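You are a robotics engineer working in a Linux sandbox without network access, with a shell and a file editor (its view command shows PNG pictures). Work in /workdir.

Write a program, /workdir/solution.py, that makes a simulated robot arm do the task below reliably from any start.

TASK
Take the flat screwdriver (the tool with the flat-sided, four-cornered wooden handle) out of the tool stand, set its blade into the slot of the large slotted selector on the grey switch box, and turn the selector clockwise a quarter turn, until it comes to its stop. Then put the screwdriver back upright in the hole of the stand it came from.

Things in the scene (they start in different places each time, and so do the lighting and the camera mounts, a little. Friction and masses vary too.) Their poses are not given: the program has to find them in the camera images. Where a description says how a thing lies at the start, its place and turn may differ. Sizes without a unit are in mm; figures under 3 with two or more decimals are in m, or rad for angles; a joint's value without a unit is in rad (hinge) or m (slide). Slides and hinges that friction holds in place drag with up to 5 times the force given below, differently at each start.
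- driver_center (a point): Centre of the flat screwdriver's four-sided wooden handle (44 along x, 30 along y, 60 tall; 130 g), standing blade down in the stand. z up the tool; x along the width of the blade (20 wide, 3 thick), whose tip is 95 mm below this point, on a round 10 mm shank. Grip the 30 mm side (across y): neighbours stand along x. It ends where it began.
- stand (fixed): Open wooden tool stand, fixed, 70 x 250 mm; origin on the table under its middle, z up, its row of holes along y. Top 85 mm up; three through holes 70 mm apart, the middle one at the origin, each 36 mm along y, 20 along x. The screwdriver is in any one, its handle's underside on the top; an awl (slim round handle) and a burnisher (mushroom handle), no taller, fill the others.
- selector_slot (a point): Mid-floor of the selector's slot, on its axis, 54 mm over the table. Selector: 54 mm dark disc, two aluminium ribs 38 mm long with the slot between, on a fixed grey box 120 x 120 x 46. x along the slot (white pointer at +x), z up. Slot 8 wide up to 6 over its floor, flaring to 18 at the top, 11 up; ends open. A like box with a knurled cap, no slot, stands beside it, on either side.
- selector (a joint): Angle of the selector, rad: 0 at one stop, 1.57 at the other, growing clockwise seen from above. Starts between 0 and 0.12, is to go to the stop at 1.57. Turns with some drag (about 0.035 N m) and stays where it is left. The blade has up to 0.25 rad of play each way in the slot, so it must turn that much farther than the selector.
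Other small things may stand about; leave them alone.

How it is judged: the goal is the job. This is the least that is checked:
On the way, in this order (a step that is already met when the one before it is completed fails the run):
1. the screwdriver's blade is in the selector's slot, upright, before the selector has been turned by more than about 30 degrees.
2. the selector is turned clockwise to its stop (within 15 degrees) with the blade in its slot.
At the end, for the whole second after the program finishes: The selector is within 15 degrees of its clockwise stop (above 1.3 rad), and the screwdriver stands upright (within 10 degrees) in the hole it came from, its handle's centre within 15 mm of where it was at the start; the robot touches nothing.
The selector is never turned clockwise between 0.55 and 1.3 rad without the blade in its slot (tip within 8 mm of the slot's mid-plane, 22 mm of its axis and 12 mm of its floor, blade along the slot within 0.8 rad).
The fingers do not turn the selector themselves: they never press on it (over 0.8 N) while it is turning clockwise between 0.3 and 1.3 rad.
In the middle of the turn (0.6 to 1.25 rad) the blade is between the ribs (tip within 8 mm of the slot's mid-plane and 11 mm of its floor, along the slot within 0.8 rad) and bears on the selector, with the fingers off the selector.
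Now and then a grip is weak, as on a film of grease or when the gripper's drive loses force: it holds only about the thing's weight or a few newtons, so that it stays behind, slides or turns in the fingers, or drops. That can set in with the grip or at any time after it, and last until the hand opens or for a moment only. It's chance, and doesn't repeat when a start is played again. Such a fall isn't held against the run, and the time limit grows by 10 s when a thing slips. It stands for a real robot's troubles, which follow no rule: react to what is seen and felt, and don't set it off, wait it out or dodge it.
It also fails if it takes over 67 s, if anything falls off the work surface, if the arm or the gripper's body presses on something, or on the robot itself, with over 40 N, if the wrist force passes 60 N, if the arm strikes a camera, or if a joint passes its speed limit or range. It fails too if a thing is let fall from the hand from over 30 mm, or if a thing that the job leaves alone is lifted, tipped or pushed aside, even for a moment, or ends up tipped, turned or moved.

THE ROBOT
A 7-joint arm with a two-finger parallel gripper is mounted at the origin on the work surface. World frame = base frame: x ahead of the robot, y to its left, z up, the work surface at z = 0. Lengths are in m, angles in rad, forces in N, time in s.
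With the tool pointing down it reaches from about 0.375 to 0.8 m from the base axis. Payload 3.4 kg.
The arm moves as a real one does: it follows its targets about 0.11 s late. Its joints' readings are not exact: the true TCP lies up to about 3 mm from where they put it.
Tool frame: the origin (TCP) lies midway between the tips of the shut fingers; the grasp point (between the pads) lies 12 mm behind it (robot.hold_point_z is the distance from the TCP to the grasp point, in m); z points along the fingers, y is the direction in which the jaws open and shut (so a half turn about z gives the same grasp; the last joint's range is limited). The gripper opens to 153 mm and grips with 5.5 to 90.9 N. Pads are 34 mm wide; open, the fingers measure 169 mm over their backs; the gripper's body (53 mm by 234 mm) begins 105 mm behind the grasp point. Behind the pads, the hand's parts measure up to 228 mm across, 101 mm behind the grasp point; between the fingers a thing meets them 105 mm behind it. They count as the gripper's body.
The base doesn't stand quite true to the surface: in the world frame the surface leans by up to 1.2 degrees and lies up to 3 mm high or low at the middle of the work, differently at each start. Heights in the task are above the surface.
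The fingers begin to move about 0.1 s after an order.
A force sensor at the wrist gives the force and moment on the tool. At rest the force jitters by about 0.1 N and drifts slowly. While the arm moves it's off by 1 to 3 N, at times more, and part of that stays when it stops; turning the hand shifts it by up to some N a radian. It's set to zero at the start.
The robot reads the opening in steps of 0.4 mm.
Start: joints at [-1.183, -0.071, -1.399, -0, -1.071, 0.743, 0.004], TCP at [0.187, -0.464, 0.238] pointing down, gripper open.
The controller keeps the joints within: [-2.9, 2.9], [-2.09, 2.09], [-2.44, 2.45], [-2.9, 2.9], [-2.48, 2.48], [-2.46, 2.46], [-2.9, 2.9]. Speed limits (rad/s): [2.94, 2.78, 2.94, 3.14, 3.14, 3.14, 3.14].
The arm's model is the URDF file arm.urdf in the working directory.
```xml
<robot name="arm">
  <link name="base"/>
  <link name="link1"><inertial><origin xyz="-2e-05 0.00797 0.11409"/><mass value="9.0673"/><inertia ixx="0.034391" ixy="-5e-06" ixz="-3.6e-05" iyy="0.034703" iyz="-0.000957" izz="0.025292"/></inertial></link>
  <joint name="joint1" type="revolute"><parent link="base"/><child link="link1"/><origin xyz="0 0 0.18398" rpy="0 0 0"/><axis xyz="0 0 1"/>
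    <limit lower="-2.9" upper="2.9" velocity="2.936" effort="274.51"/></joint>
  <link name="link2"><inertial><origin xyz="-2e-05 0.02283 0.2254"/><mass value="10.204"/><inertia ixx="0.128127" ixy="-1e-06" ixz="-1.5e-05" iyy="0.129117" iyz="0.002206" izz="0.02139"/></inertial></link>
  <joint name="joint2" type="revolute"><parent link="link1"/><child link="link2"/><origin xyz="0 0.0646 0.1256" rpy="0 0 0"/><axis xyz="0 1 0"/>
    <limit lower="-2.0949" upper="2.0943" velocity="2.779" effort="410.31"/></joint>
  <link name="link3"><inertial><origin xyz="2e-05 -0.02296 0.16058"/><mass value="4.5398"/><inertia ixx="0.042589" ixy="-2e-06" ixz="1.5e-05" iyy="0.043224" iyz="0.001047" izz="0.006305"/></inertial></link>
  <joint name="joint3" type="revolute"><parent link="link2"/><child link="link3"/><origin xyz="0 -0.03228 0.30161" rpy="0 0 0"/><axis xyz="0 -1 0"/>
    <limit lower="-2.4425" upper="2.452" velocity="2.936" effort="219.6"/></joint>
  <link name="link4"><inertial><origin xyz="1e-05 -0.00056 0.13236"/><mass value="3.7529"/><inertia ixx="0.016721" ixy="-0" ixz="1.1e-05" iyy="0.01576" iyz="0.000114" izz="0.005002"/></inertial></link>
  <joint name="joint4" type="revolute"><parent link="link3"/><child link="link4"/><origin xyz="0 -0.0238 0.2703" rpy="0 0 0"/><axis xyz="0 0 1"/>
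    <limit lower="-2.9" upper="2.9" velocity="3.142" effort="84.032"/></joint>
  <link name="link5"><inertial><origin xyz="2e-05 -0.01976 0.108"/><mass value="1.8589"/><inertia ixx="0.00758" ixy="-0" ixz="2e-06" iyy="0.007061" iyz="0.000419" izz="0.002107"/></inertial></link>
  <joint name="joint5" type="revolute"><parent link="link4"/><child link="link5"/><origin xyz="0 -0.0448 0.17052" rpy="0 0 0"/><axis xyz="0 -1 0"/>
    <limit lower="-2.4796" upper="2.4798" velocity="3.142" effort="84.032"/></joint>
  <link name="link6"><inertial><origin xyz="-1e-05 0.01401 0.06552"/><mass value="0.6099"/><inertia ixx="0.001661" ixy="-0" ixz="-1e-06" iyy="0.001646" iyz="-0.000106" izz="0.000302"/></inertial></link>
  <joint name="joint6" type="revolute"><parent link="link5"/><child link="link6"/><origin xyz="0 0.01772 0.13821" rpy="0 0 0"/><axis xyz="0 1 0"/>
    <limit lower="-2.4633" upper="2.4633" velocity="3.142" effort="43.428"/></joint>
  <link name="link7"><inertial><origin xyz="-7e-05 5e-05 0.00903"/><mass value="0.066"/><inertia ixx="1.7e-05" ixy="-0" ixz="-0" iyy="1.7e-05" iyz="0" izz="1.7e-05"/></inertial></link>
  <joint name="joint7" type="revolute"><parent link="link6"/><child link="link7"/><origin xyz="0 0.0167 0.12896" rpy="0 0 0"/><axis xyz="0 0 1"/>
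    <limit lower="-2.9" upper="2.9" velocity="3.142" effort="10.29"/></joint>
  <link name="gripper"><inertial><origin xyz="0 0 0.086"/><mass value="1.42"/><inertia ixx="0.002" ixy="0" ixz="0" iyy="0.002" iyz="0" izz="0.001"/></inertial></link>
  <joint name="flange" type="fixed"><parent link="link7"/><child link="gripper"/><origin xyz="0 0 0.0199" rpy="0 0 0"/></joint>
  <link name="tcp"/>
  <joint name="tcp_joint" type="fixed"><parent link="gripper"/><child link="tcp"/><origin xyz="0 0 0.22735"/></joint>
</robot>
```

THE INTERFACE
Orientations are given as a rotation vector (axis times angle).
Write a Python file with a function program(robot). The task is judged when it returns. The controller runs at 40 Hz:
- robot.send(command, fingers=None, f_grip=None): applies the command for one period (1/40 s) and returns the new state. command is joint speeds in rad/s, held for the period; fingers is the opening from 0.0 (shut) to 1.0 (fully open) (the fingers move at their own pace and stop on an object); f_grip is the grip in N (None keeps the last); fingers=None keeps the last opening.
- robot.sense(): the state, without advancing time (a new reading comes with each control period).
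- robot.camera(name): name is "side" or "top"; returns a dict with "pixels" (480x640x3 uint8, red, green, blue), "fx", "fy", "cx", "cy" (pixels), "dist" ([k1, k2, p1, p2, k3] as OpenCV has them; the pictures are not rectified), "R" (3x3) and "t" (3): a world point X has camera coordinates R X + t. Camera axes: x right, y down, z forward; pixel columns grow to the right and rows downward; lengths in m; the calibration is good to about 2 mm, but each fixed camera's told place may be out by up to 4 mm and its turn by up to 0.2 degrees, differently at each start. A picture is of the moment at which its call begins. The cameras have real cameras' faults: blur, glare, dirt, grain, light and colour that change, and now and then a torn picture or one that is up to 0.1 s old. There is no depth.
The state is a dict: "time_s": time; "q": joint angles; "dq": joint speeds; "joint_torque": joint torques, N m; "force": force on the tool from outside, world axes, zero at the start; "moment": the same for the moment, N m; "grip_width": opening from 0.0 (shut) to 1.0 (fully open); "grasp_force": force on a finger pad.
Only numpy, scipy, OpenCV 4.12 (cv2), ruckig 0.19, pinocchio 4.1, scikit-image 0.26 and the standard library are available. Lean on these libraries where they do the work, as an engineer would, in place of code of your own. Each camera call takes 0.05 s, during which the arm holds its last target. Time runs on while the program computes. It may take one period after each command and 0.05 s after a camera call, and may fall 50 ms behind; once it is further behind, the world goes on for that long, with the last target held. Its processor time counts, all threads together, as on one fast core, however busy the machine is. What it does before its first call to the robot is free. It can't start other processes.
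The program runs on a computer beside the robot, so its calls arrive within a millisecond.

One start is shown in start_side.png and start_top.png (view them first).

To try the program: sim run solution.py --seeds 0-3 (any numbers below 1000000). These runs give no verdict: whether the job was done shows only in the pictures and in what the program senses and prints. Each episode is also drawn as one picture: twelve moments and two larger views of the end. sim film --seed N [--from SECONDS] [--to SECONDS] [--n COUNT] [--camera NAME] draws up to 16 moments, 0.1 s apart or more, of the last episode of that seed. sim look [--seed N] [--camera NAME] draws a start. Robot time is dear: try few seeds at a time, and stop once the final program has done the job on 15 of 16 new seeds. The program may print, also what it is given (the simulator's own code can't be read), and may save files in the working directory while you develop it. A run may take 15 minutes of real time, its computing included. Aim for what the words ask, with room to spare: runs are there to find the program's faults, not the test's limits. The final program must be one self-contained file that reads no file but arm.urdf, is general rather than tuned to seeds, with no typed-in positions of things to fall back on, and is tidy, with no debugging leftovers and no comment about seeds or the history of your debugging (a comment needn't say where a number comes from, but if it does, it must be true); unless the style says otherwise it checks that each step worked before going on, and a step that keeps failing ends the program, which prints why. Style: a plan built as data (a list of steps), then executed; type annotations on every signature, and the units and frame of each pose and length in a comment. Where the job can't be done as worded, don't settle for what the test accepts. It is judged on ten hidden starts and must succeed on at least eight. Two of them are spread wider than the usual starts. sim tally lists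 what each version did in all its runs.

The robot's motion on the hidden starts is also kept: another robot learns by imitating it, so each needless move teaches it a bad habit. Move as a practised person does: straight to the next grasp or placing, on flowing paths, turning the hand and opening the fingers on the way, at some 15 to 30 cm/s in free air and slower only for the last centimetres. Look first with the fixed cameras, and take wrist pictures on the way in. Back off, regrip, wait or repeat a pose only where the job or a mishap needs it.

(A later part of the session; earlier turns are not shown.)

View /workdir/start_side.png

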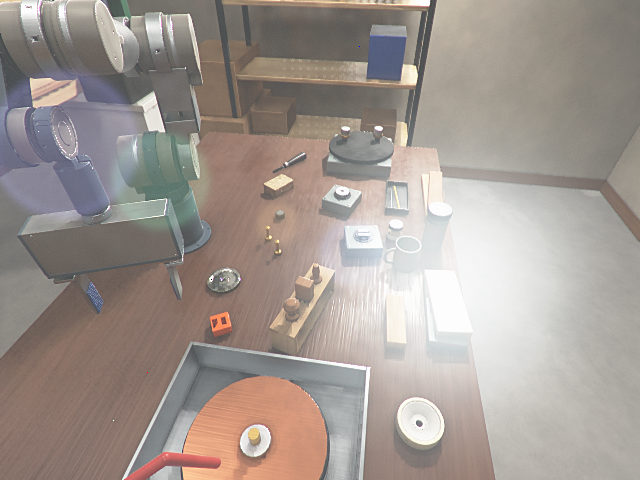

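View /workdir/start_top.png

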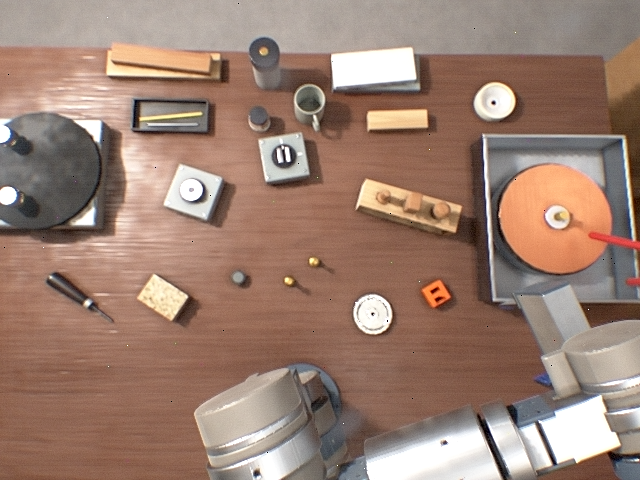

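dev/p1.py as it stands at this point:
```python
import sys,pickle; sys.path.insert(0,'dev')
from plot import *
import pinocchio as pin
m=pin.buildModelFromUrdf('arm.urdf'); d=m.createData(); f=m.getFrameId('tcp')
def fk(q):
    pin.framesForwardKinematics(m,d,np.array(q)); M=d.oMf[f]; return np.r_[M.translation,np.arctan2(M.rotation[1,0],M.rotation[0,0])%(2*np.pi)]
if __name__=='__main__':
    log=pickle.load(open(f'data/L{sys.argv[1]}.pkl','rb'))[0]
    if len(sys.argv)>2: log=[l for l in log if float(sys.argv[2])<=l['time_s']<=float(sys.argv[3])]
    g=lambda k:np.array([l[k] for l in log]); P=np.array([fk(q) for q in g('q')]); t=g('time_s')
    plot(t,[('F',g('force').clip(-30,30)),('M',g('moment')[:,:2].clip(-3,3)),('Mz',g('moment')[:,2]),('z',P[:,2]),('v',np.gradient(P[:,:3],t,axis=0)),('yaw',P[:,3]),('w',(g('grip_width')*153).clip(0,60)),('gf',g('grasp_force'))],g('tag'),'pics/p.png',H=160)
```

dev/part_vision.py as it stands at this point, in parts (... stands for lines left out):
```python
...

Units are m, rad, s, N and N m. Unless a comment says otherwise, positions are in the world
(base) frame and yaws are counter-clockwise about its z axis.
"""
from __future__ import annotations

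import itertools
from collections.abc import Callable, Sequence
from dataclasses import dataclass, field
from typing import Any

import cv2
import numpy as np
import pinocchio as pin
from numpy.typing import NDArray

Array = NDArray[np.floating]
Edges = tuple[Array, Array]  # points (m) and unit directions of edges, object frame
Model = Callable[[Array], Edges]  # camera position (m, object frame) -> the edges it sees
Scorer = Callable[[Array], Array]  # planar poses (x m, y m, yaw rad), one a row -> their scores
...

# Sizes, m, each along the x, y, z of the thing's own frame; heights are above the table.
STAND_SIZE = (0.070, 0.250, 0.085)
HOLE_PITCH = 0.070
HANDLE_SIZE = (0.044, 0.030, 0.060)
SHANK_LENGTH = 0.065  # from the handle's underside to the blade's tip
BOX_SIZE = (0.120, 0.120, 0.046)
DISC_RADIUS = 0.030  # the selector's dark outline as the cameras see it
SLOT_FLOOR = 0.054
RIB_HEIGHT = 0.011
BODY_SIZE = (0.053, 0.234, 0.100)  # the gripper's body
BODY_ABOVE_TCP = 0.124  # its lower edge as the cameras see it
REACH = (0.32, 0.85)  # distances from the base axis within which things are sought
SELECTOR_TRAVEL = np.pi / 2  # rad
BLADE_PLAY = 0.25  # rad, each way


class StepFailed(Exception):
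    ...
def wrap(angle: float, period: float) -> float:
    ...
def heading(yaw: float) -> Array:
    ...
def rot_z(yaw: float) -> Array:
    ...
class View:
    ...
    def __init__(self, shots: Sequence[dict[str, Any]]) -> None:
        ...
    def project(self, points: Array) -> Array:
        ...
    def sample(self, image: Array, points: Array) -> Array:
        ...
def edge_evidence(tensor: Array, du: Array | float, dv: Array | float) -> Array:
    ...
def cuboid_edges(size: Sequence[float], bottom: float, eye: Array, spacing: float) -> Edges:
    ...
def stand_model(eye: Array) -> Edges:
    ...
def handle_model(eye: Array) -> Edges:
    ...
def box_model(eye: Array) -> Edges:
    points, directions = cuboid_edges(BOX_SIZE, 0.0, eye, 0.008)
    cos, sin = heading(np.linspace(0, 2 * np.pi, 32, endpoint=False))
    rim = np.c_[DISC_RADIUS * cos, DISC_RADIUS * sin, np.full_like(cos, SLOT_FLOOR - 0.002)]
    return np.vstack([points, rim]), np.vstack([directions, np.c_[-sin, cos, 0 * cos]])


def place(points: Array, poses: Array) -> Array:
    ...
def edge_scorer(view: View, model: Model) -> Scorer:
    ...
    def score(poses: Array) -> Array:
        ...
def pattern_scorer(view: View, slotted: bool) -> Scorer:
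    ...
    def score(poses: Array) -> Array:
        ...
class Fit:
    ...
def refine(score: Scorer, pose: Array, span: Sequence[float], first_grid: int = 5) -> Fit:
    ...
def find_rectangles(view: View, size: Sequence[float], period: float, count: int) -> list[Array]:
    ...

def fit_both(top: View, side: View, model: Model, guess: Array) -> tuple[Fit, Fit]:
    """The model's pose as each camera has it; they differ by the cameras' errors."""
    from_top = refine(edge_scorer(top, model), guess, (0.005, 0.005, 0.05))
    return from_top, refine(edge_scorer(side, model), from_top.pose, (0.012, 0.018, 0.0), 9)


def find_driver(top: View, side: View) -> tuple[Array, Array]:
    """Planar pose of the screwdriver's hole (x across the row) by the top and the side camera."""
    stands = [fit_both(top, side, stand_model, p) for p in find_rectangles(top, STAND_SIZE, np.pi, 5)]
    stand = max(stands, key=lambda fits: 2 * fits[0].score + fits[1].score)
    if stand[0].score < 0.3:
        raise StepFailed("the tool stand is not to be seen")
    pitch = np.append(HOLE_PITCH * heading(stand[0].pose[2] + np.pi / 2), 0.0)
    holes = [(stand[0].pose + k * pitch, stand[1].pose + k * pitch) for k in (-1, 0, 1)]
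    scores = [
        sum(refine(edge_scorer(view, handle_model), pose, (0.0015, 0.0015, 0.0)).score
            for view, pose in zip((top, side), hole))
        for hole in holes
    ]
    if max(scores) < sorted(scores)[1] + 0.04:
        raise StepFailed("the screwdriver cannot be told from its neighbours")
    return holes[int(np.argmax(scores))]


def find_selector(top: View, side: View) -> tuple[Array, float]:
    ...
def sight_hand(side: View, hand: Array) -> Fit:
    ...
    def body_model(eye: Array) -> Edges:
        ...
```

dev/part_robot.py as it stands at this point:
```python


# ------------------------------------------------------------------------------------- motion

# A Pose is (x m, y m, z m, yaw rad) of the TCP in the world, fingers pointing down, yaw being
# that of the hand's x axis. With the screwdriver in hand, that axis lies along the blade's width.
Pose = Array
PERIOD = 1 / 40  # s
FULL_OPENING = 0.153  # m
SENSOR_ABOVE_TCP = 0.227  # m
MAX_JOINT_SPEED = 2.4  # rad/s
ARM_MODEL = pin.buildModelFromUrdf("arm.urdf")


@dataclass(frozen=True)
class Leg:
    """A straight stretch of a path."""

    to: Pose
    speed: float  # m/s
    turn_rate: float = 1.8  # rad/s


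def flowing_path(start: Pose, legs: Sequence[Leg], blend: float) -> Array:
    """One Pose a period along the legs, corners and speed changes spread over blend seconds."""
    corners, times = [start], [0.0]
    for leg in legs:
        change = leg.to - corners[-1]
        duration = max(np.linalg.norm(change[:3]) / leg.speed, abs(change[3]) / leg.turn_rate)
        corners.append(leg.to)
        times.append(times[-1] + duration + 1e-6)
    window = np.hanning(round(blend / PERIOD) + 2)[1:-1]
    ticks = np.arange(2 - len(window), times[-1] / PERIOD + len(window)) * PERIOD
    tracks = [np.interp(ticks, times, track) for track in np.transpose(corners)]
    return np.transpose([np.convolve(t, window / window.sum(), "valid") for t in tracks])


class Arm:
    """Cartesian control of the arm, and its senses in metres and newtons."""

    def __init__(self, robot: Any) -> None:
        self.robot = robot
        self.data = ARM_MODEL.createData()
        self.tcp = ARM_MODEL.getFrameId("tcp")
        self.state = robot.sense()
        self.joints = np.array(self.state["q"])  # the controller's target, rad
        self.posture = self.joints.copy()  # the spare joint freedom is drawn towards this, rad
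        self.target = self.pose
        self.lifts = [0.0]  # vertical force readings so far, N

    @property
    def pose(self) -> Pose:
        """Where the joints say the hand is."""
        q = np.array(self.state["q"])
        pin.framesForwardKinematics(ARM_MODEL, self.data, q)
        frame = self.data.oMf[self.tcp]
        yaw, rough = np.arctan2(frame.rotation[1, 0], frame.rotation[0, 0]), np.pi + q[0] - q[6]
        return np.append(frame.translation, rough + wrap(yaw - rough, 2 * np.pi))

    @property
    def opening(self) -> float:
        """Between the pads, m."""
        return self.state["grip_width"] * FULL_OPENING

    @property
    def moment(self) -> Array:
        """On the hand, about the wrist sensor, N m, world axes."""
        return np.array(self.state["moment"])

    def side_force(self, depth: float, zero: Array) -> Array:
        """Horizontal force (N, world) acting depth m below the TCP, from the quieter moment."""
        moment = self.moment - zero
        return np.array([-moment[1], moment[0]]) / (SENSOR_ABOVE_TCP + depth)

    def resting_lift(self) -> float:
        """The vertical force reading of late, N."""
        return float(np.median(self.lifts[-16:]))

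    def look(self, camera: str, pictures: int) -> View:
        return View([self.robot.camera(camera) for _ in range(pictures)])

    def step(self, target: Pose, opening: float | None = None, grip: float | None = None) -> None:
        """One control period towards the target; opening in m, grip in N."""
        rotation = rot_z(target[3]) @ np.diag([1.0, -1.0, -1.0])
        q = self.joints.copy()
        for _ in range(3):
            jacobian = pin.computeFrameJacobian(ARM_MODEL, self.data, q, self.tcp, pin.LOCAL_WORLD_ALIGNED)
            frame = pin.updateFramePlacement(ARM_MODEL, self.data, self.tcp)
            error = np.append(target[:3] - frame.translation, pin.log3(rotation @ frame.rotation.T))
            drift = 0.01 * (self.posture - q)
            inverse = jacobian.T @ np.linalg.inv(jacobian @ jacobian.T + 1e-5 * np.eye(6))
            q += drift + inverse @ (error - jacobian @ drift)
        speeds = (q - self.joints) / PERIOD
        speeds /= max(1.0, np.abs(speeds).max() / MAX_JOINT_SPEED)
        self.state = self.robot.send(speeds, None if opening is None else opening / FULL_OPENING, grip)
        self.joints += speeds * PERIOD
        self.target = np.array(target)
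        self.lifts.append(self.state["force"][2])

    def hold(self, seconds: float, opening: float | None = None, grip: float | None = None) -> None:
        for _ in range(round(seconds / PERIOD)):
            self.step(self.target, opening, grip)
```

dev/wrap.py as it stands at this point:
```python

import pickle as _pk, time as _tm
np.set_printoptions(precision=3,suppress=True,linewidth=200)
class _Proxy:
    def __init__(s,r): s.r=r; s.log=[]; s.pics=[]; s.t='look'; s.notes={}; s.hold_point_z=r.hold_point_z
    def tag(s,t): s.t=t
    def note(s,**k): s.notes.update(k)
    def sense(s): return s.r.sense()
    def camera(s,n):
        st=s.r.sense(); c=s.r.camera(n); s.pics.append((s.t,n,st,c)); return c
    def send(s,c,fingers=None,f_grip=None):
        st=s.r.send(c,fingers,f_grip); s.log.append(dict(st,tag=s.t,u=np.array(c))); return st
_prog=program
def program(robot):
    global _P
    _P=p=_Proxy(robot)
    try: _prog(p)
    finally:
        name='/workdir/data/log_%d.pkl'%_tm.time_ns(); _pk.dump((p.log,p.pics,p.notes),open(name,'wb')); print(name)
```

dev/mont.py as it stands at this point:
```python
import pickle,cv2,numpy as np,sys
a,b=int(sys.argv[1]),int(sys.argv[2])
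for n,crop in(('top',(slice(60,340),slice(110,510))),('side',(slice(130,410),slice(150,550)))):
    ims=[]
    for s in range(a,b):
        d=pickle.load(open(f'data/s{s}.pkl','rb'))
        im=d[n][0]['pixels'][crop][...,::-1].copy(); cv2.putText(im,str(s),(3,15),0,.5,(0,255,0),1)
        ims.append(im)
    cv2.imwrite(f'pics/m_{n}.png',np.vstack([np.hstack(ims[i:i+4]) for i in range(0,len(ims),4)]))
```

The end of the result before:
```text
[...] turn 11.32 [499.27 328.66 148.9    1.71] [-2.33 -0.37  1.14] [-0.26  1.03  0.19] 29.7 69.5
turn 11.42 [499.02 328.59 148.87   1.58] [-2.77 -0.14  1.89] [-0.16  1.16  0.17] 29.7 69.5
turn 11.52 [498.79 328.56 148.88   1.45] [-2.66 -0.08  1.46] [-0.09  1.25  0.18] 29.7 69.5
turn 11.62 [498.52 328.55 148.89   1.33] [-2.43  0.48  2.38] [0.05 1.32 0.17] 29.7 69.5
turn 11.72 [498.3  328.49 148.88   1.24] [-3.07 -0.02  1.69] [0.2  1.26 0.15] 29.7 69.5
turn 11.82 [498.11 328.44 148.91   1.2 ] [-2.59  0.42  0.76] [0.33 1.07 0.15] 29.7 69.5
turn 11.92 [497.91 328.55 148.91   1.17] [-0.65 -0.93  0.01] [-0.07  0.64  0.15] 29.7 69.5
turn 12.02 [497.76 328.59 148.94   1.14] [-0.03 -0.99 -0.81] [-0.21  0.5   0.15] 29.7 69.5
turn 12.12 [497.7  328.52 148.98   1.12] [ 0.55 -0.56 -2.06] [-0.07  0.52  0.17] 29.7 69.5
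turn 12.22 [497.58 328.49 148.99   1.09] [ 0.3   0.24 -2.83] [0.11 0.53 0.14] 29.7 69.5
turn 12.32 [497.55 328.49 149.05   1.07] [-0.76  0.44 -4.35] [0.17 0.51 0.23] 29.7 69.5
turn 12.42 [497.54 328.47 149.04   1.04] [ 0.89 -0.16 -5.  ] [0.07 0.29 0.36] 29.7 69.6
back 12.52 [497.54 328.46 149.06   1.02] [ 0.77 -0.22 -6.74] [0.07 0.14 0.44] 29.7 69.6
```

```bash
cd /workdir; python - <<'E'
s=open('dev/part_vision.py').read()
s=s.replace("DISC_RADIUS = 0.030  # the selector's dark outline as the cameras see it","COLLAR_RADIUS = 0.033  # the dark ring under the selector, on the box's lid")
s=s.replace("DISC_RADIUS * cos, DISC_RADIUS * sin, np.full_like(cos, SLOT_FLOOR - 0.002)","COLLAR_RADIUS * cos, COLLAR_RADIUS * sin, np.full_like(cos, BOX_SIZE[2] + 0.002)")
s=s.replace("0.234, 0.100)","0.234, 0.102)")
s=s.replace("from collections.abc","from collections import Counter\nfrom collections.abc").replace("from dataclasses import dataclass, field\n","from dataclasses import dataclass, field\nfrom enum import Enum, auto\n")
a=s.index("def find_driver"); 
s=s[:a]+'''@dataclass
class Sighting:
    """One thing's planar pose (x m, y m, yaw rad, world) by the top and by the side camera."""

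    top: Array
    side: Array
    across: Array  # horizontal unit vector square to the side camera's line of sight

    @property
    def xy(self) -> Array:
        """Both cameras' mean, in the one direction that the side camera measures well, m."""
        return self.top[:2] + 0.5 * self.across * (self.across @ (self.side - self.top)[:2])


def sighting(side: View, by_top: Array, by_side: Array) -> Sighting:
    ray = by_side[:2] - side.eye[:2]
    return Sighting(by_top, by_side, heading(np.arctan2(ray[1], ray[0]) - np.pi / 2))


def find_driver(top: View, side: View) -> Sighting:
    """The hole with the four-cornered handle in it; its yaw points across the row of holes."""
    guesses = find_rectangles(top, STAND_SIZE, np.pi, 5)
    stands = [fit_both(top, side, stand_model, guess) for guess in guesses]
    stand = max(stands, key=lambda fits: 2 * fits[0].score + fits[1].score)
    if stand[0].score < 0.3:
        raise StepFailed("the tool stand is not to be seen")
    pitch = np.append(HOLE_PITCH * heading(stand[0].pose[2] + np.pi / 2), 0.0)
    holes = [(stand[0].pose + k * pitch, stand[1].pose + k * pitch) for k in (-1, 0, 1)]
    scores = [
        sum(
            refine(edge_scorer(view, handle_model), pose, (0.0015, 0.0015, 0.0)).score
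            for view, pose in zip((top, side), hole)
        )
        for hole in holes
    ]
    if max(scores) < sorted(scores)[1] + 0.04:
        raise StepFailed("the screwdriver cannot be told from its neighbours")
    return sighting(side, *holes[int(np.argmax(scores))])


def find_selector(top: View, side: View) -> tuple[Sighting, float]:
    """The selector's box, its yaw being the slot's at angle 0, and the selector's angle, rad."""
    ribs, cap = pattern_scorer(top, True), pattern_scorer(top, False)
    found = []
    for guess in find_rectangles(top, BOX_SIZE, np.pi / 2, 4):
        box, by_side = fit_both(top, side, box_model, guess)
        capped = refine(cap, box.pose, (0.003, 0.003, 0.0)).score
        for zero in (box.pose[2], box.pose[2] + np.pi / 2):
            slot = refine(ribs, np.append(box.pose[:2], zero - 0.06), (0.003, 0.003, 0.06))
            if box.score > 0.25 and slot.score > max(0.3, capped):
                seen = sighting(side, np.append(box.pose[:2], zero), by_side.pose)
                angle = float(np.clip(zero - slot.pose[2], 0.02, 0.10))
                found.append((box.score + slot.score, seen, angle))
    if not found:
        raise StepFailed("the slotted selector is not to be seen")
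    return max(found, key=lambda item: item[0])[1:]


def read_selector(top: View, box: Sighting) -> float:
    """The angle (rad) of a selector already found, anywhere between its stops."""
    midway = box.top - [0, 0, SELECTOR_TRAVEL / 2]
    slot = refine(pattern_scorer(top, True), midway, (0.003, 0.003, SELECTOR_TRAVEL / 2), 7)
    if slot.score < 0.3:
        raise StepFailed("the selector's slot is not to be seen")
    return float(np.clip(box.top[2] - slot.pose[2], 0.0, SELECTOR_TRAVEL))


def sight_hand(side: View, hand: Array) -> Fit:
    """Where the side camera sees the gripper that the joints put at hand (x, y, z m, yaw rad)."""

    def body_model(eye: Array) -> Edges:
        return cuboid_edges(BODY_SIZE, hand[2] + BODY_ABOVE_TCP, eye, 0.006)

    return refine(edge_scorer(side, body_model), hand[[0, 1, 3]], (0.010, 0.016, 0.0), 9)
'''
s=s.replace("(0.012, 0.018, 0.0), 9)","(0.012, 0.022, 0.0), 9)")
open('dev/part_vision.py','w').write(s)
r=open('dev/part_robot.py').read()
r=r.replace('''    def resting_lift(self) -> float:
        """The vertical force reading of late, N."""
        return float(np.median(self.lifts[-16:]))
''','''    def usual_lift(self) -> float:
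        """The upward force reading of late, N: the zero from which contacts are measured."""
        return float(np.median(self.lifts[-16:]))
''').replace("# vertical force readings so far","# upward force readings so far")
r=r.replace("        self.target = self.pose\n","        self.target = self.pose\n        self.stride = np.zeros(4)  # the target's last change\n")
r=r.replace("        self.target = np.array(target)\n","        self.stride, self.target = target - self.target, np.array(target)\n")
r+='''
    def move(self, legs: Sequence[Leg], opening: float | None = None) -> None:
        """Follow the legs with an empty hand, stopping if it meets something; opening in m."""
        for target in flowing_path(self.target, legs, 0.5):
            self.step(target, opening)
            if self.lifts[-1] - self.usual_lift() > 12.0:
                self.recoil()
                raise StepFailed("the hand met something on its way")

    def brake(self) -> None:
        """Come smoothly to rest."""
        stride = self.stride
        for share in np.linspace(1.0, 0.0, 7)[1:]:
            self.step(self.target + share * stride)

    def recoil(self) -> None:
        """Stop a descent at once by taking the target back up to the hand, which lags behind it."""
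        self.step(np.r_[self.target[:2], max(self.target[2], self.pose[2] - 0.0003), self.target[3]])
'''
open('dev/part_robot.py','w').write(r)
E
cat > dev/part_job.py <<'E'


# ------------------------------------------------------------------------------------ the job

GRIP = 30.0  # N: holds the turning torque, yet lets the tool give way in a knock
OPENING = 0.054  # m: the fingers then pass midway between the handle and its neighbours
GRASP_HEIGHT = STAND_SIZE[2] + 0.016  # m, of the TCP on the standing handle
CLEAR_HEIGHT = STAND_SIZE[2] + HANDLE_SIZE[2] + 0.035  # m, of the TCP over the standing tools
TIP_AT_REST = STAND_SIZE[2] - SHANK_LENGTH  # m, height of the tip of the standing screwdriver
TIP_BELOW_TCP = GRASP_HEIGHT - TIP_AT_REST  # m
TIP_CARRIED = 0.19  # m: clears the other tools even if the handle has slid down the pads
TURN_TO_PASS = 1.35  # rad: the blade stands across its hole and passes only when turned along it
TABLE_LEAN = 0.021  # rad, at most
FIRM_PUSH = 8.0  # N: a weak grip slides before this
STOP_TORQUE = 0.33  # N m: well over the selector's drag
SEARCH = (0.0, 0.007, -0.007)  # m, sideways shifts for successive tries at the slot or the hole
MAX_FAILURES = 3  # of any one step


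class Tool(Enum):
    """Where the screwdriver is."""

    IN_STAND = auto()
    IN_HAND = auto()
    IN_SLOT = auto()  # and between the fingers
    LOST = auto()


@dataclass
class Job:
    """What is known so far. Places are in m, in the world frame as the arm's joints have it."""

    arm: Arm
    vantage: Pose  # from here the arm hides nothing from the cameras
    driver: Sighting | None = None
    box: Sighting | None = None
    hole: Array = field(default_factory=lambda: np.zeros(2))
    axis: Array = field(default_factory=lambda: np.zeros(2))  # the selector's
    calibrated: bool = False  # hole and axis have been corrected by the first grip
    tool: Tool = Tool.IN_STAND
    tool_yaw: float = 0.0  # rad, the hand's yaw for gripping the standing screwdriver
    off_centre: float = 0.0  # m, of the screwdriver's axis along the hand's x axis
    floor: float = 0.0  # m, height of the TCP with the blade on the slot's floor
    angle: float | None = None  # rad, the selector's; None while it is in doubt
    turned: bool = False
    slot_misses: int = 0
    hole_misses: int = 0

    @property
    def stand_yaw(self) -> float:
        """The hand's yaw (rad) that puts the blade across the row of holes."""
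        return np.pi + self.driver.top[2]

    @property
    def zero_yaw(self) -> float:
        """The hand's yaw (rad) that puts the blade along the slot at the selector's angle 0."""
        return np.pi + wrap(self.box.top[2], np.pi)

    def tip_at(self, xy: Array, height: float, yaw: float) -> Pose:
        """The Pose that puts the blade's tip at xy and this height, m."""
        return np.r_[xy - self.off_centre * heading(yaw), height + TIP_BELOW_TCP, yaw]

    def tip_xy(self, hand: Pose) -> Array:
        return hand[:2] + self.off_centre * heading(hand[3])

    def is_over(self, xy: Array) -> bool:
        return bool(np.linalg.norm(self.tip_xy(self.arm.pose) - xy) < 0.015)


def give_way(force: Array, threshold: float) -> Array:
    """The move (m) in one period that yields to the part of a side force (N) over the threshold."""
    size = float(np.linalg.norm(force))
    return force / max(size, 1e-9) * np.clip(0.0025 * (size - threshold), 0.0, 0.02) * PERIOD


def grip_is_sound(arm: Arm) -> bool:
    return abs(arm.opening - HANDLE_SIZE[1]) < 0.003 and arm.state["grasp_force"] > GRIP / 2


def check_held(job: Job) -> None:
    """Fail if the fingers have shut on nothing, noting where the screwdriver must be."""
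    if job.arm.opening < HANDLE_SIZE[1] - 0.006:
        job.tool = Tool.IN_STAND if job.is_over(job.hole) else Tool.LOST
        job.tool_yaw = job.arm.pose[3]
        job.arm.brake()
        raise StepFailed("the screwdriver slipped out of the fingers")


def carry(job: Job, legs: Sequence[Leg]) -> None:
    """Carry the screwdriver along legs that end in a descent, handing over while still sinking.

    A shank that rubs in its hole is yielded to. A touch on the way down ends the descent early.
    """
    arm, goal = job.arm, legs[-1].to
    beyond = Leg(goal - [0, 0, 0.03, 0], legs[-1].speed)
    zero, shift = arm.moment, np.zeros(4)
    for target in flowing_path(arm.target, [*legs, beyond], 0.4):
        depth = arm.pose[2] - STAND_SIZE[2]
        if job.is_over(job.hole) and depth < TIP_BELOW_TCP:
            shift[:2] += give_way(arm.side_force(depth, zero), 1.5)
        else:
            zero, shift = arm.moment, 0.95 * shift
        arm.step(target + shift)
        check_held(job)
        if np.linalg.norm(target[:2] - goal[:2]) < 0.005 and arm.stride[2] < 0:
            if arm.lifts[-1] - arm.usual_lift() > 6.0:
                arm.recoil()
                return
            if target[2] <= goal[2]:
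                return


def press(job: Job, lowest: float, speed: float, yaw: float | None = None) -> tuple[bool, float]:
    """Lower the TCP at speed (m/s), yielding sideways, until the screwdriver stands on something.

    Returns whether it bore a firm push before the TCP was down to lowest (m), and the TCP's
    height (m) at which it was first borne. The hand turns to yaw (rad) meanwhile, if given.
    """
    arm = job.arm
    unloaded, zero = arm.usual_lift(), arm.moment
    touch, firm_periods, landed = arm.pose[2], 0, False
    for _ in range(round(6.0 / PERIOD)):
        load, side = arm.lifts[-1] - unloaded, arm.side_force(TIP_BELOW_TCP, zero)
        if load < 1.5:
            touch = arm.pose[2]
        firm_periods = firm_periods + 1 if load > max(FIRM_PUSH, 2.5 * np.linalg.norm(side)) else 0
        if firm_periods >= 3:
            return True, arm.pose[2]
        if arm.target[2] < lowest:
            break
        if load > 4.0 and not landed:
            landed = True
            arm.recoil()
            continue
        sink = np.clip(0.0007 * (1.7 * FIRM_PUSH - load), -0.01, speed) if load > 3.0 else speed
        turn = 0.0 if yaw is None else np.clip(yaw - arm.target[3], -PERIOD, PERIOD)
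        arm.step(arm.target + np.r_[give_way(side, 0.4), -sink * PERIOD, turn])
        check_held(job)
    return False, touch


def close_on_handle(arm: Arm) -> float:
    """Close the fingers gently. Returns how far (m) along the jaws' line the handle stood off
    centre, which shows in the opening at which the first finger touches it."""
    zero, jaws = arm.moment, heading(arm.target[3] + np.pi / 2)
    offset = None
    for order in np.arange(arm.opening, 0.0, -0.06 * PERIOD):
        arm.step(arm.target, order, GRIP)
        push = arm.side_force(0.0, zero) @ jaws
        if offset is None and abs(push) > 0.25:
            offset = np.sign(push) * (arm.opening - HANDLE_SIZE[1]) / 2
        if arm.state["grasp_force"] > GRIP / 2:
            break
    arm.hold(0.05, 0.0)
    return float(offset or 0.0)


def calibrate(job: Job, jaw_offset: float) -> None:
    """Correct the cameras' errors from the first grip: along the jaws by the offset (m) that the
    fingers felt, and across the side camera's line of sight by where it sees the hand."""
    hand = job.arm.pose
    seen = sight_hand(job.arm.look("side", 2), hand)
    directions, offsets = [heading(hand[3] + np.pi / 2)], [jaw_offset]
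    if seen.score > 0.25:
        directions.append(job.driver.across)
        offsets.append(job.driver.across @ (job.driver.side - seen.pose)[:2])
    rows = np.array(directions)
    handle = np.linalg.solve(rows.T @ rows + 0.1 * np.eye(2), rows.T @ offsets)  # from the TCP, m
    job.axis = job.axis + 0.8 * (hand[:2] + handle - job.hole)  # some of the error is local
    job.hole, job.off_centre = hand[:2] + handle, float(handle @ heading(hand[3]))
    job.calibrated = True


def renew_grip_in_slot(job: Job) -> None:
    """Loosen the fingers round the screwdriver standing in the slot and grip it at job.floor."""
    arm = job.arm
    for slack in (0.005, 0.010):  # m: little enough for the fingers to keep it upright
        print("the grip is weak or has shifted: gripping again")
        arm.hold(0.2, HANDLE_SIZE[1] + slack)
        arm.move([Leg(np.r_[arm.target[:2], job.floor, arm.target[3]], 0.08)])
        close_on_handle(arm)
        arm.hold(0.1)
        if press(job, job.floor - 0.004, 0.01)[0] and grip_is_sound(arm):
            job.floor = arm.pose[2]
            return
    raise StepFailed("the grip stays weak")


def survey(job: Job) -> None:
    top, side = job.arm.look("top", 4), job.arm.look("side", 4)
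    driver, (box, angle) = find_driver(top, side), find_selector(top, side)
    job.driver, job.box, job.angle = driver, box, angle
    job.hole, job.axis, job.tool_yaw = driver.xy, box.xy, job.stand_yaw


def grip_driver(job: Job) -> None:
    """Grip the standing screwdriver across the 30 mm of its handle."""
    arm = job.arm
    grasp = job.tip_at(job.hole, TIP_AT_REST, job.tool_yaw)
    away = arm.target[:2] - grasp[:2]
    legs = [Leg(grasp, 0.14)]
    if np.linalg.norm(away) > 0.06:
        bend = grasp[:2] + 0.05 * away / np.linalg.norm(away)
        legs[:0] = [
            Leg(np.r_[bend, CLEAR_HEIGHT + 0.025, grasp[3]], 0.30),
            Leg(np.r_[grasp[:2], CLEAR_HEIGHT, grasp[3]], 0.25),
        ]
    else:
        arm.hold(0.35, OPENING)
    arm.move(legs, OPENING)
    arm.hold(0.1)
    jaw_offset = close_on_handle(arm)
    if arm.opening < HANDLE_SIZE[1] - 0.006:
        job.tool = Tool.LOST
        raise StepFailed("the screwdriver is not in its hole")
    if not job.calibrated:
        calibrate(job, jaw_offset)
    if not grip_is_sound(arm):
        raise StepFailed("the grip is weak or askew")
    job.tool = Tool.IN_HAND


def rise(job: Job) -> list[Leg]:
    """Legs that take the held screwdriver up to carrying height from wherever it is."""
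    here = job.arm.target
    xy, height, yaw = job.tip_xy(here), here[2] - TIP_BELOW_TCP, here[3]
    if not job.is_over(job.hole):
        return [Leg(job.tip_at(xy, max(height, 0.14), yaw), 0.22)]
    legs = []
    if height < STAND_SIZE[2] / 2:
        legs.append(Leg(job.tip_at(job.hole, height + 0.005, yaw), 0.06))
        yaw = min(yaw, job.stand_yaw - TURN_TO_PASS)
        legs.append(Leg(job.tip_at(job.hole, height + 0.028, yaw), 0.10, 2.0))
    return [*legs, Leg(job.tip_at(job.hole, TIP_CARRIED, yaw), 0.22)]


def over_selector(job: Job, yaw: float) -> Pose:
    """The Pose at carrying height where the path from the stand bends down to the selector."""
    way = job.hole - job.axis
    return job.tip_at(job.axis + 0.05 * way / np.linalg.norm(way), TIP_CARRIED, yaw)


def floor_doubt(job: Job) -> float:
    """How far (m) the leaning table may put the slot's floor from its nominal height."""
    return 0.004 + TABLE_LEAN * float(np.linalg.norm(job.axis - job.hole))


def carry_to_slot(job: Job) -> None:
    yaw = job.zero_yaw - job.angle
    aim = job.axis + SEARCH[job.slot_misses % len(SEARCH)] * heading(yaw + np.pi / 2)
    near = SLOT_FLOOR + floor_doubt(job) + 0.002
    legs = [
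        *rise(job),
        Leg(over_selector(job, yaw), 0.28),
        Leg(job.tip_at(aim, 0.15, yaw), 0.22),
        Leg(job.tip_at(aim, near + 0.016, yaw), 0.15),
        Leg(job.tip_at(aim, near, yaw), 0.035),
    ]
    carry(job, legs)


def seat_blade(job: Job) -> None:
    """Press the blade down the slot's flare onto its floor, which also tries the grip."""
    nominal, doubt = SLOT_FLOOR + TIP_BELOW_TCP, floor_doubt(job)
    firm, touch = press(job, nominal - doubt - 0.003, 0.02)
    job.tool = Tool.IN_SLOT
    has_slid_down = touch > nominal + doubt + 0.003
    job.floor = nominal if has_slid_down else touch
    if has_slid_down or not firm or not grip_is_sound(job.arm):
        renew_grip_in_slot(job)


def turn_selector(job: Job) -> None:
    """Turn clockwise, the blade just off the floor and free to centre, until the stop is felt."""
    arm = job.arm
    stop = job.zero_yaw - SELECTOR_TRAVEL - BLADE_PLAY
    height = job.floor + 0.001
    arm.step(np.r_[arm.target[:2], height, arm.target[3]])
    arm.hold(0.1)
    start, axis, zero = arm.target, job.tip_xy(arm.target), arm.moment
    legs = [
        Leg(np.append(start[:3], min(start[3], stop + 0.03)), 1.0, 1.3),
        Leg(np.append(start[:3], stop - 0.35), 1.0, 0.35),
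    ]
    for target in flowing_path(start, legs, 0.3):
        axis = axis + give_way(arm.side_force(TIP_BELOW_TCP, zero), 0.5)
        arm.step(job.tip_at(axis, height - TIP_BELOW_TCP, target[3]))
        if not grip_is_sound(arm):
            raise StepFailed("the grip gave way in the turn")
        if arm.moment[2] - zero[2] > STOP_TORQUE:
            job.turned = arm.pose[3] < stop + 0.12
            break
    if not job.turned:
        job.tool, job.angle = Tool.IN_HAND, None
        job.slot_misses += 1
        raise StepFailed("the stop was not felt where it should be")


def ease_blade(job: Job) -> None:
    """Take the twist off the blade and lean on it, to be sure of the grip before going on."""
    arm = job.arm
    firm, _ = press(job, job.floor - 0.004, 0.012, arm.pose[3] + 0.2)
    if not firm or not grip_is_sound(arm):
        renew_grip_in_slot(job)


def carry_to_stand(job: Job) -> None:
    """Bring the blade down into its hole, lying along it, where it has room to spare."""
    yaw = job.stand_yaw - np.pi / 2
    aim = job.hole + SEARCH[job.hole_misses % len(SEARCH)] * heading(yaw)
    legs = rise(job)
    if not job.is_over(job.hole):
        legs.append(Leg(over_selector(job, job.arm.target[3]), 0.25))
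    legs += [
        Leg(job.tip_at(aim, TIP_CARRIED, yaw), 0.28),
        Leg(job.tip_at(aim, STAND_SIZE[2] + 0.02, yaw), 0.20),
        Leg(job.tip_at(aim, TIP_AT_REST + 0.016, yaw), 0.075),
        Leg(job.tip_at(aim, TIP_AT_REST + 0.003, yaw), 0.03),
    ]
    job.tool = Tool.IN_HAND
    carry(job, legs)


def set_down(job: Job) -> None:
    """Lower the handle onto the stand's top."""
    far = job.arm.target[2] > GRASP_HEIGHT + 0.01
    _, touch = press(job, GRASP_HEIGHT - 0.015, 0.025 if far else 0.009)
    if touch > GRASP_HEIGHT + SHANK_LENGTH - 0.018:
        job.hole_misses += 1
        raise StepFailed("the blade missed the hole")
    job.tool, job.tool_yaw = Tool.IN_STAND, job.arm.target[3]


def let_go(job: Job) -> None:
    arm = job.arm
    arm.hold(0.2, OPENING)
    arm.move([Leg(np.r_[arm.target[:2], CLEAR_HEIGHT, arm.target[3]], 0.2)], OPENING)
    if arm.opening < OPENING - 0.005:
        raise StepFailed("the fingers did not open")


def stand_aside(job: Job) -> None:
    """Take the arm out of the top camera's way."""
    arm, height = job.arm, TIP_CARRIED + TIP_BELOW_TCP
    yaw = job.vantage[3]
    places = (arm.target[:2], job.hole, job.vantage[:2])
    yaws = (arm.target[3], yaw, yaw)
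    for target in flowing_path(arm.target, [Leg(np.r_[p, height, y], 0.3) for p, y in zip(places, yaws)], 0.4):
        arm.step(target)
    arm.hold(0.2)


def reread_selector(job: Job) -> None:
    stand_aside(job)
    job.angle = read_selector(job.arm.look("top", 4), job.box)
    job.turned = job.angle > SELECTOR_TRAVEL - 0.1


def find_lost_driver(job: Job) -> None:
    stand_aside(job)
    job.arm.look("top", 4), job.arm.look("side", 4)
    raise StepFailed("the screwdriver is lost")


# ----------------------------------------------------------------------------------- the plan


@dataclass(frozen=True)
class Step:
    """An action that checks its own result and raises StepFailed if it did not work."""

    name: str
    run: Callable[[Job], None]


SURVEY = Step("find the screwdriver and the selector", survey)
GRIP_DRIVER = Step("grip the screwdriver", grip_driver)
INSERT = [Step("carry it to the slot", carry_to_slot), Step("seat the blade", seat_blade)]
EASE = Step("ease the blade and try the grip", ease_blade)
TURN = [Step("turn the selector to its stop", turn_selector), EASE]
PUT_BACK = [Step("carry it to the stand", carry_to_stand), Step("set it down", set_down)]
LET_GO = Step("let go", let_go)
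REREAD = Step("look at the selector again", reread_selector)
RETRIEVE = [Step("find the dropped screwdriver", find_lost_driver)]


def plan(job: Job) -> list[Step]:
    """The steps that lead from what is known now to the end of the job."""
    steps = [SURVEY] if job.driver is None else []
    if job.tool is Tool.LOST:
        steps += RETRIEVE
    elif job.driver is not None and job.angle is None:
        steps.append(REREAD)
    if job.tool is Tool.IN_SLOT:
        steps += [EASE] if job.turned else [EASE, *TURN]
    elif not job.turned:
        steps += [*INSERT, *TURN] if job.tool is Tool.IN_HAND else [GRIP_DRIVER, *INSERT, *TURN]
    elif job.tool is not Tool.IN_HAND:
        return [*steps, LET_GO]
    return [*steps, *PUT_BACK, LET_GO]


def program(robot: Any) -> None:
    arm = Arm(robot)
    job = Job(arm, vantage=arm.target)
    steps, failures = plan(job), Counter[str]()
    while steps:
        step = steps.pop(0)
        try:
            step.run(job)
        except StepFailed as why:
            failures[step.name] += 1
            print(f"{arm.state['time_s']:.1f} s: could not {step.name}: {why}")
            if failures[step.name] >= MAX_FAILURES:
                print("giving up: that step keeps failing")
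                return
            steps = plan(job)
    print("done: the selector is at its stop and the screwdriver is back in its hole")
E
cat > dev/wrap.py <<'E'

import pickle as _pk, time as _tm, sys as _sys
np.set_printoptions(precision=3,suppress=True,linewidth=200)
FAULT=None
class _Proxy:
    def __init__(s,r): s.r=r; s.log=[]; s.pics=[]; s.notes={}; s.job=None; s.t=None; s.t0=0; s.f=None; s.mem={}
    def where(s):
        f=_sys._getframe(1)
        while f and f.f_code.co_name!='program': g=f; f=f.f_back
        if 'job' in f.f_locals: s.job=f.f_locals['job']
        n=g.f_code.co_name
        if n!=s.t: s.t=n; s.t0=s.r.sense()['time_s']
    def sense(s): return s.r.sense()
    def camera(s,n):
        s.where(); st=s.r.sense(); c=s.r.camera(n); s.pics.append((s.t,n,st,c)); return c
    def send(s,c,fingers=None,f_grip=None):
        s.where()
        if fingers is not None: s.f=fingers
        fingers=s.f
        if FAULT: fingers,f_grip=FAULT(s,s.t,s.r.sense()['time_s']-s.t0,fingers,f_grip)
        st=s.r.send(c,fingers,f_grip); s.log.append(dict(st,tag=s.t,u=np.array(c))); return st
_prog=program
def program(robot):
    p=_Proxy(robot)
    try: _prog(p)
    finally:
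        j=p.job
        for n in('top','side'): p.pics.append(('end',n,robot.sense(),robot.camera(n)))
        if j.driver is not None:
            p.notes=dict(slot=j.box.top,ht=j.driver.top,job={k:v for k,v in vars(j).items() if k not in('arm','driver','box','tool')})
            print('corr',(j.hole-j.driver.xy)*1e3,'offc %.1f floor %.1f'%(j.off_centre*1e3,(j.floor-TIP_BELOW_TCP)*1e3), 'gf',np.unique([round(l['grasp_force']/5)*5 for l in p.log if l['tag'].startswith(('carry','turn','seat'))]))
        name='/workdir/data/log_%d.pkl'%_tm.time_ns(); _pk.dump((p.log,p.pics,p.notes),open(name,'wb')); print(name)
E
cat > dev/run.sh <<'E'
# usage: run.sh seeds [fault file]
cat dev/part_vision.py dev/part_robot.py dev/part_job.py > solution.py
cat solution.py dev/wrap.py $2 > dev/try.py
sim run dev/try.py --seeds $1 > dev/out.txt; grep -v -e '/log_' -e 'printed:' -e drawn dev/out.txt | sed 's/(forces smoothed.*limit)//'
awk '/^seed/{s=$2; sub(":","",s)} /\/log_/{print "mv",$1,"/workdir/data/L" s ".pkl"}' dev/out.txt | sh
E
cat > dev/t5.py <<'E'
import sys,pickle; sys.path.insert(0,'dev')
from part_vision import *
np.set_printoptions(precision=3,suppress=True)
for s in range(24):
    d=pickle.load(open(f'data/s{s}.pkl','rb')); top=View(d['top']); side=View(d['side'])
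    h=find_driver(top,side); b,a=find_selector(top,side); print(s,h.top,b.top,(b.side-b.top)[:2]*1e3,round(a,2),round(read_selector(top,b),2))
E
python dev/t5.py; sh dev/run.sh 16-19; python dev/p1.py 17
```

View /workdir/pics/p.png

```text
0 [ 0.463 -0.226  0.405] [ 0.489  0.115 -0.415] [-7.411 -0.713] 0.06 0.04
1 [ 0.533 -0.05   0.066] [0.435 0.176 0.346] [  5.928 -12.505] 0.06 0.04
2 [ 0.616 -0.146  0.265] [ 0.467 -0.001 -0.33 ] [-0.979 -1.32 ] 0.04 0.02
3 [ 0.52  -0.187  0.142] [0.564 0.216 0.052] [ 0.    -7.005] 0.03 0.03
4 [ 0.567 -0.329 -0.186] [ 0.535  0.194 -0.337] [-1.368  0.   ] 0.02 0.03
5 [ 0.565 -0.36   0.061] [ 0.501  0.331 -0.19 ] [-3.259  8.888] 0.02 0.0
6 [ 0.442 -0.227 -0.493] [ 0.459  0.156 -0.085] [3.259 3.995] 0.02 0.0
7 [ 0.467 -0.141  0.081] [ 0.514  0.338 -0.213] [-3.811  7.295] 0.05 0.06
8 [ 0.437 -0.23  -0.555] [0.522 0.089 0.235] [-0.72  -9.733] 0.04 0.06
9 [ 0.568 -0.227 -0.193] [0.571 0.34  0.241] [-8.741 -5.5  ] 0.09 0.06
10 [ 0.618 -0.072  0.151] [ 0.633  0.086 -0.284] [-3.72  5.5 ] 0.02 0.0
11 [ 0.6   -0.185 -0.146] [ 0.483  0.034 -0.365] [ 4.848 -1.267] 0.02 0.0
12 [ 0.633 -0.279 -0.243] [ 0.556  0.39  -0.272] [-8.28 -2.2 ] 0.04 0.04
13 [ 0.529 -0.145 -0.481] [ 0.449  0.191 -0.204] [-7.541  1.32 ] 0.02 0.0
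14 [ 0.576 -0.285  0.414] [0.488 0.288 0.323] [  2.611 -13.992] 0.1 0.12
15 [ 0.63  -0.236  0.35 ] [ 0.639  0.061 -0.353] [-1.541 -7.48 ] 0.02 0.03
16 [ 0.441 -0.348 -0.223] [ 0.571  0.233 -0.117] [-0.821 -0.713] 0.07 0.06
17 [ 0.347 -0.314 -0.904] [ 0.506  0.041 -0.101] [ 2.309 -6.688] 0.03 0.02
18 [ 0.514 -0.103  0.872] [ 0.555  0.342 -0.345] [-2.021 12.188] 0.02 0.03
19 [ 0.418 -0.105  0.244] [ 0.526  0.208 -0.335] [-2.568 -2.825] 0.03 0.02
20 [ 0.438 -0.067  0.338] [0.43  0.278 0.016] [  2.611 -13.508] 0.02 0.03
21 [ 0.615 -0.244  0.56 ] [ 0.44  -0.007 -0.332] [-5.352 -6.292] 0.05 0.07
22 [ 0.608 -0.181  0.099] [0.531 0.304 0.127] [-0.979 -6.213] 0.09 0.09
23 [ 0.589 -0.299 -0.196] [ 0.609  0.003 -0.314] [-6.691  2.033] 0.09 0.1
seed 16: ran (19.65 s, 0.3 s of it while the program computed)
  peaks : {'wrist_N': 17.44, 'joint_speed': 0.63}
    done: the selector is at its stop and the screwdriver is back in its hole
    corr [2.196 5.85 ] offc -0.4 floor 49.0 gf [30]
seed 17: ran (17.25 s, 0.3 s of it while the program computed)
  peaks : {'wrist_N': 25.89, 'joint_speed': 0.63}
    done: the selector is at its stop and the screwdriver is back in its hole
    corr [ 2.411 -1.686] offc -1.7 floor 60.8 gf [30]
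seed 18: ran (18.99 s, 0.29 s of it while the program computed)
  peaks : {'wrist_N': 21.17, 'joint_speed': 0.63}
    done: the selector is at its stop and the screwdriver is back in its hole
    corr [0.916 2.508] offc -2.2 floor 56.4 gf [30]
seed 19: ran (17.37 s, 0.29 s of it while the program computed)
  peaks : {'wrist_N': 20.45, 'joint_speed': 0.63}
    done: the selector is at its stop and the screwdriver is back in its hole
    corr [-0.178 -4.945] offc 2.0 floor 58.6 gf [30]
4 run
```

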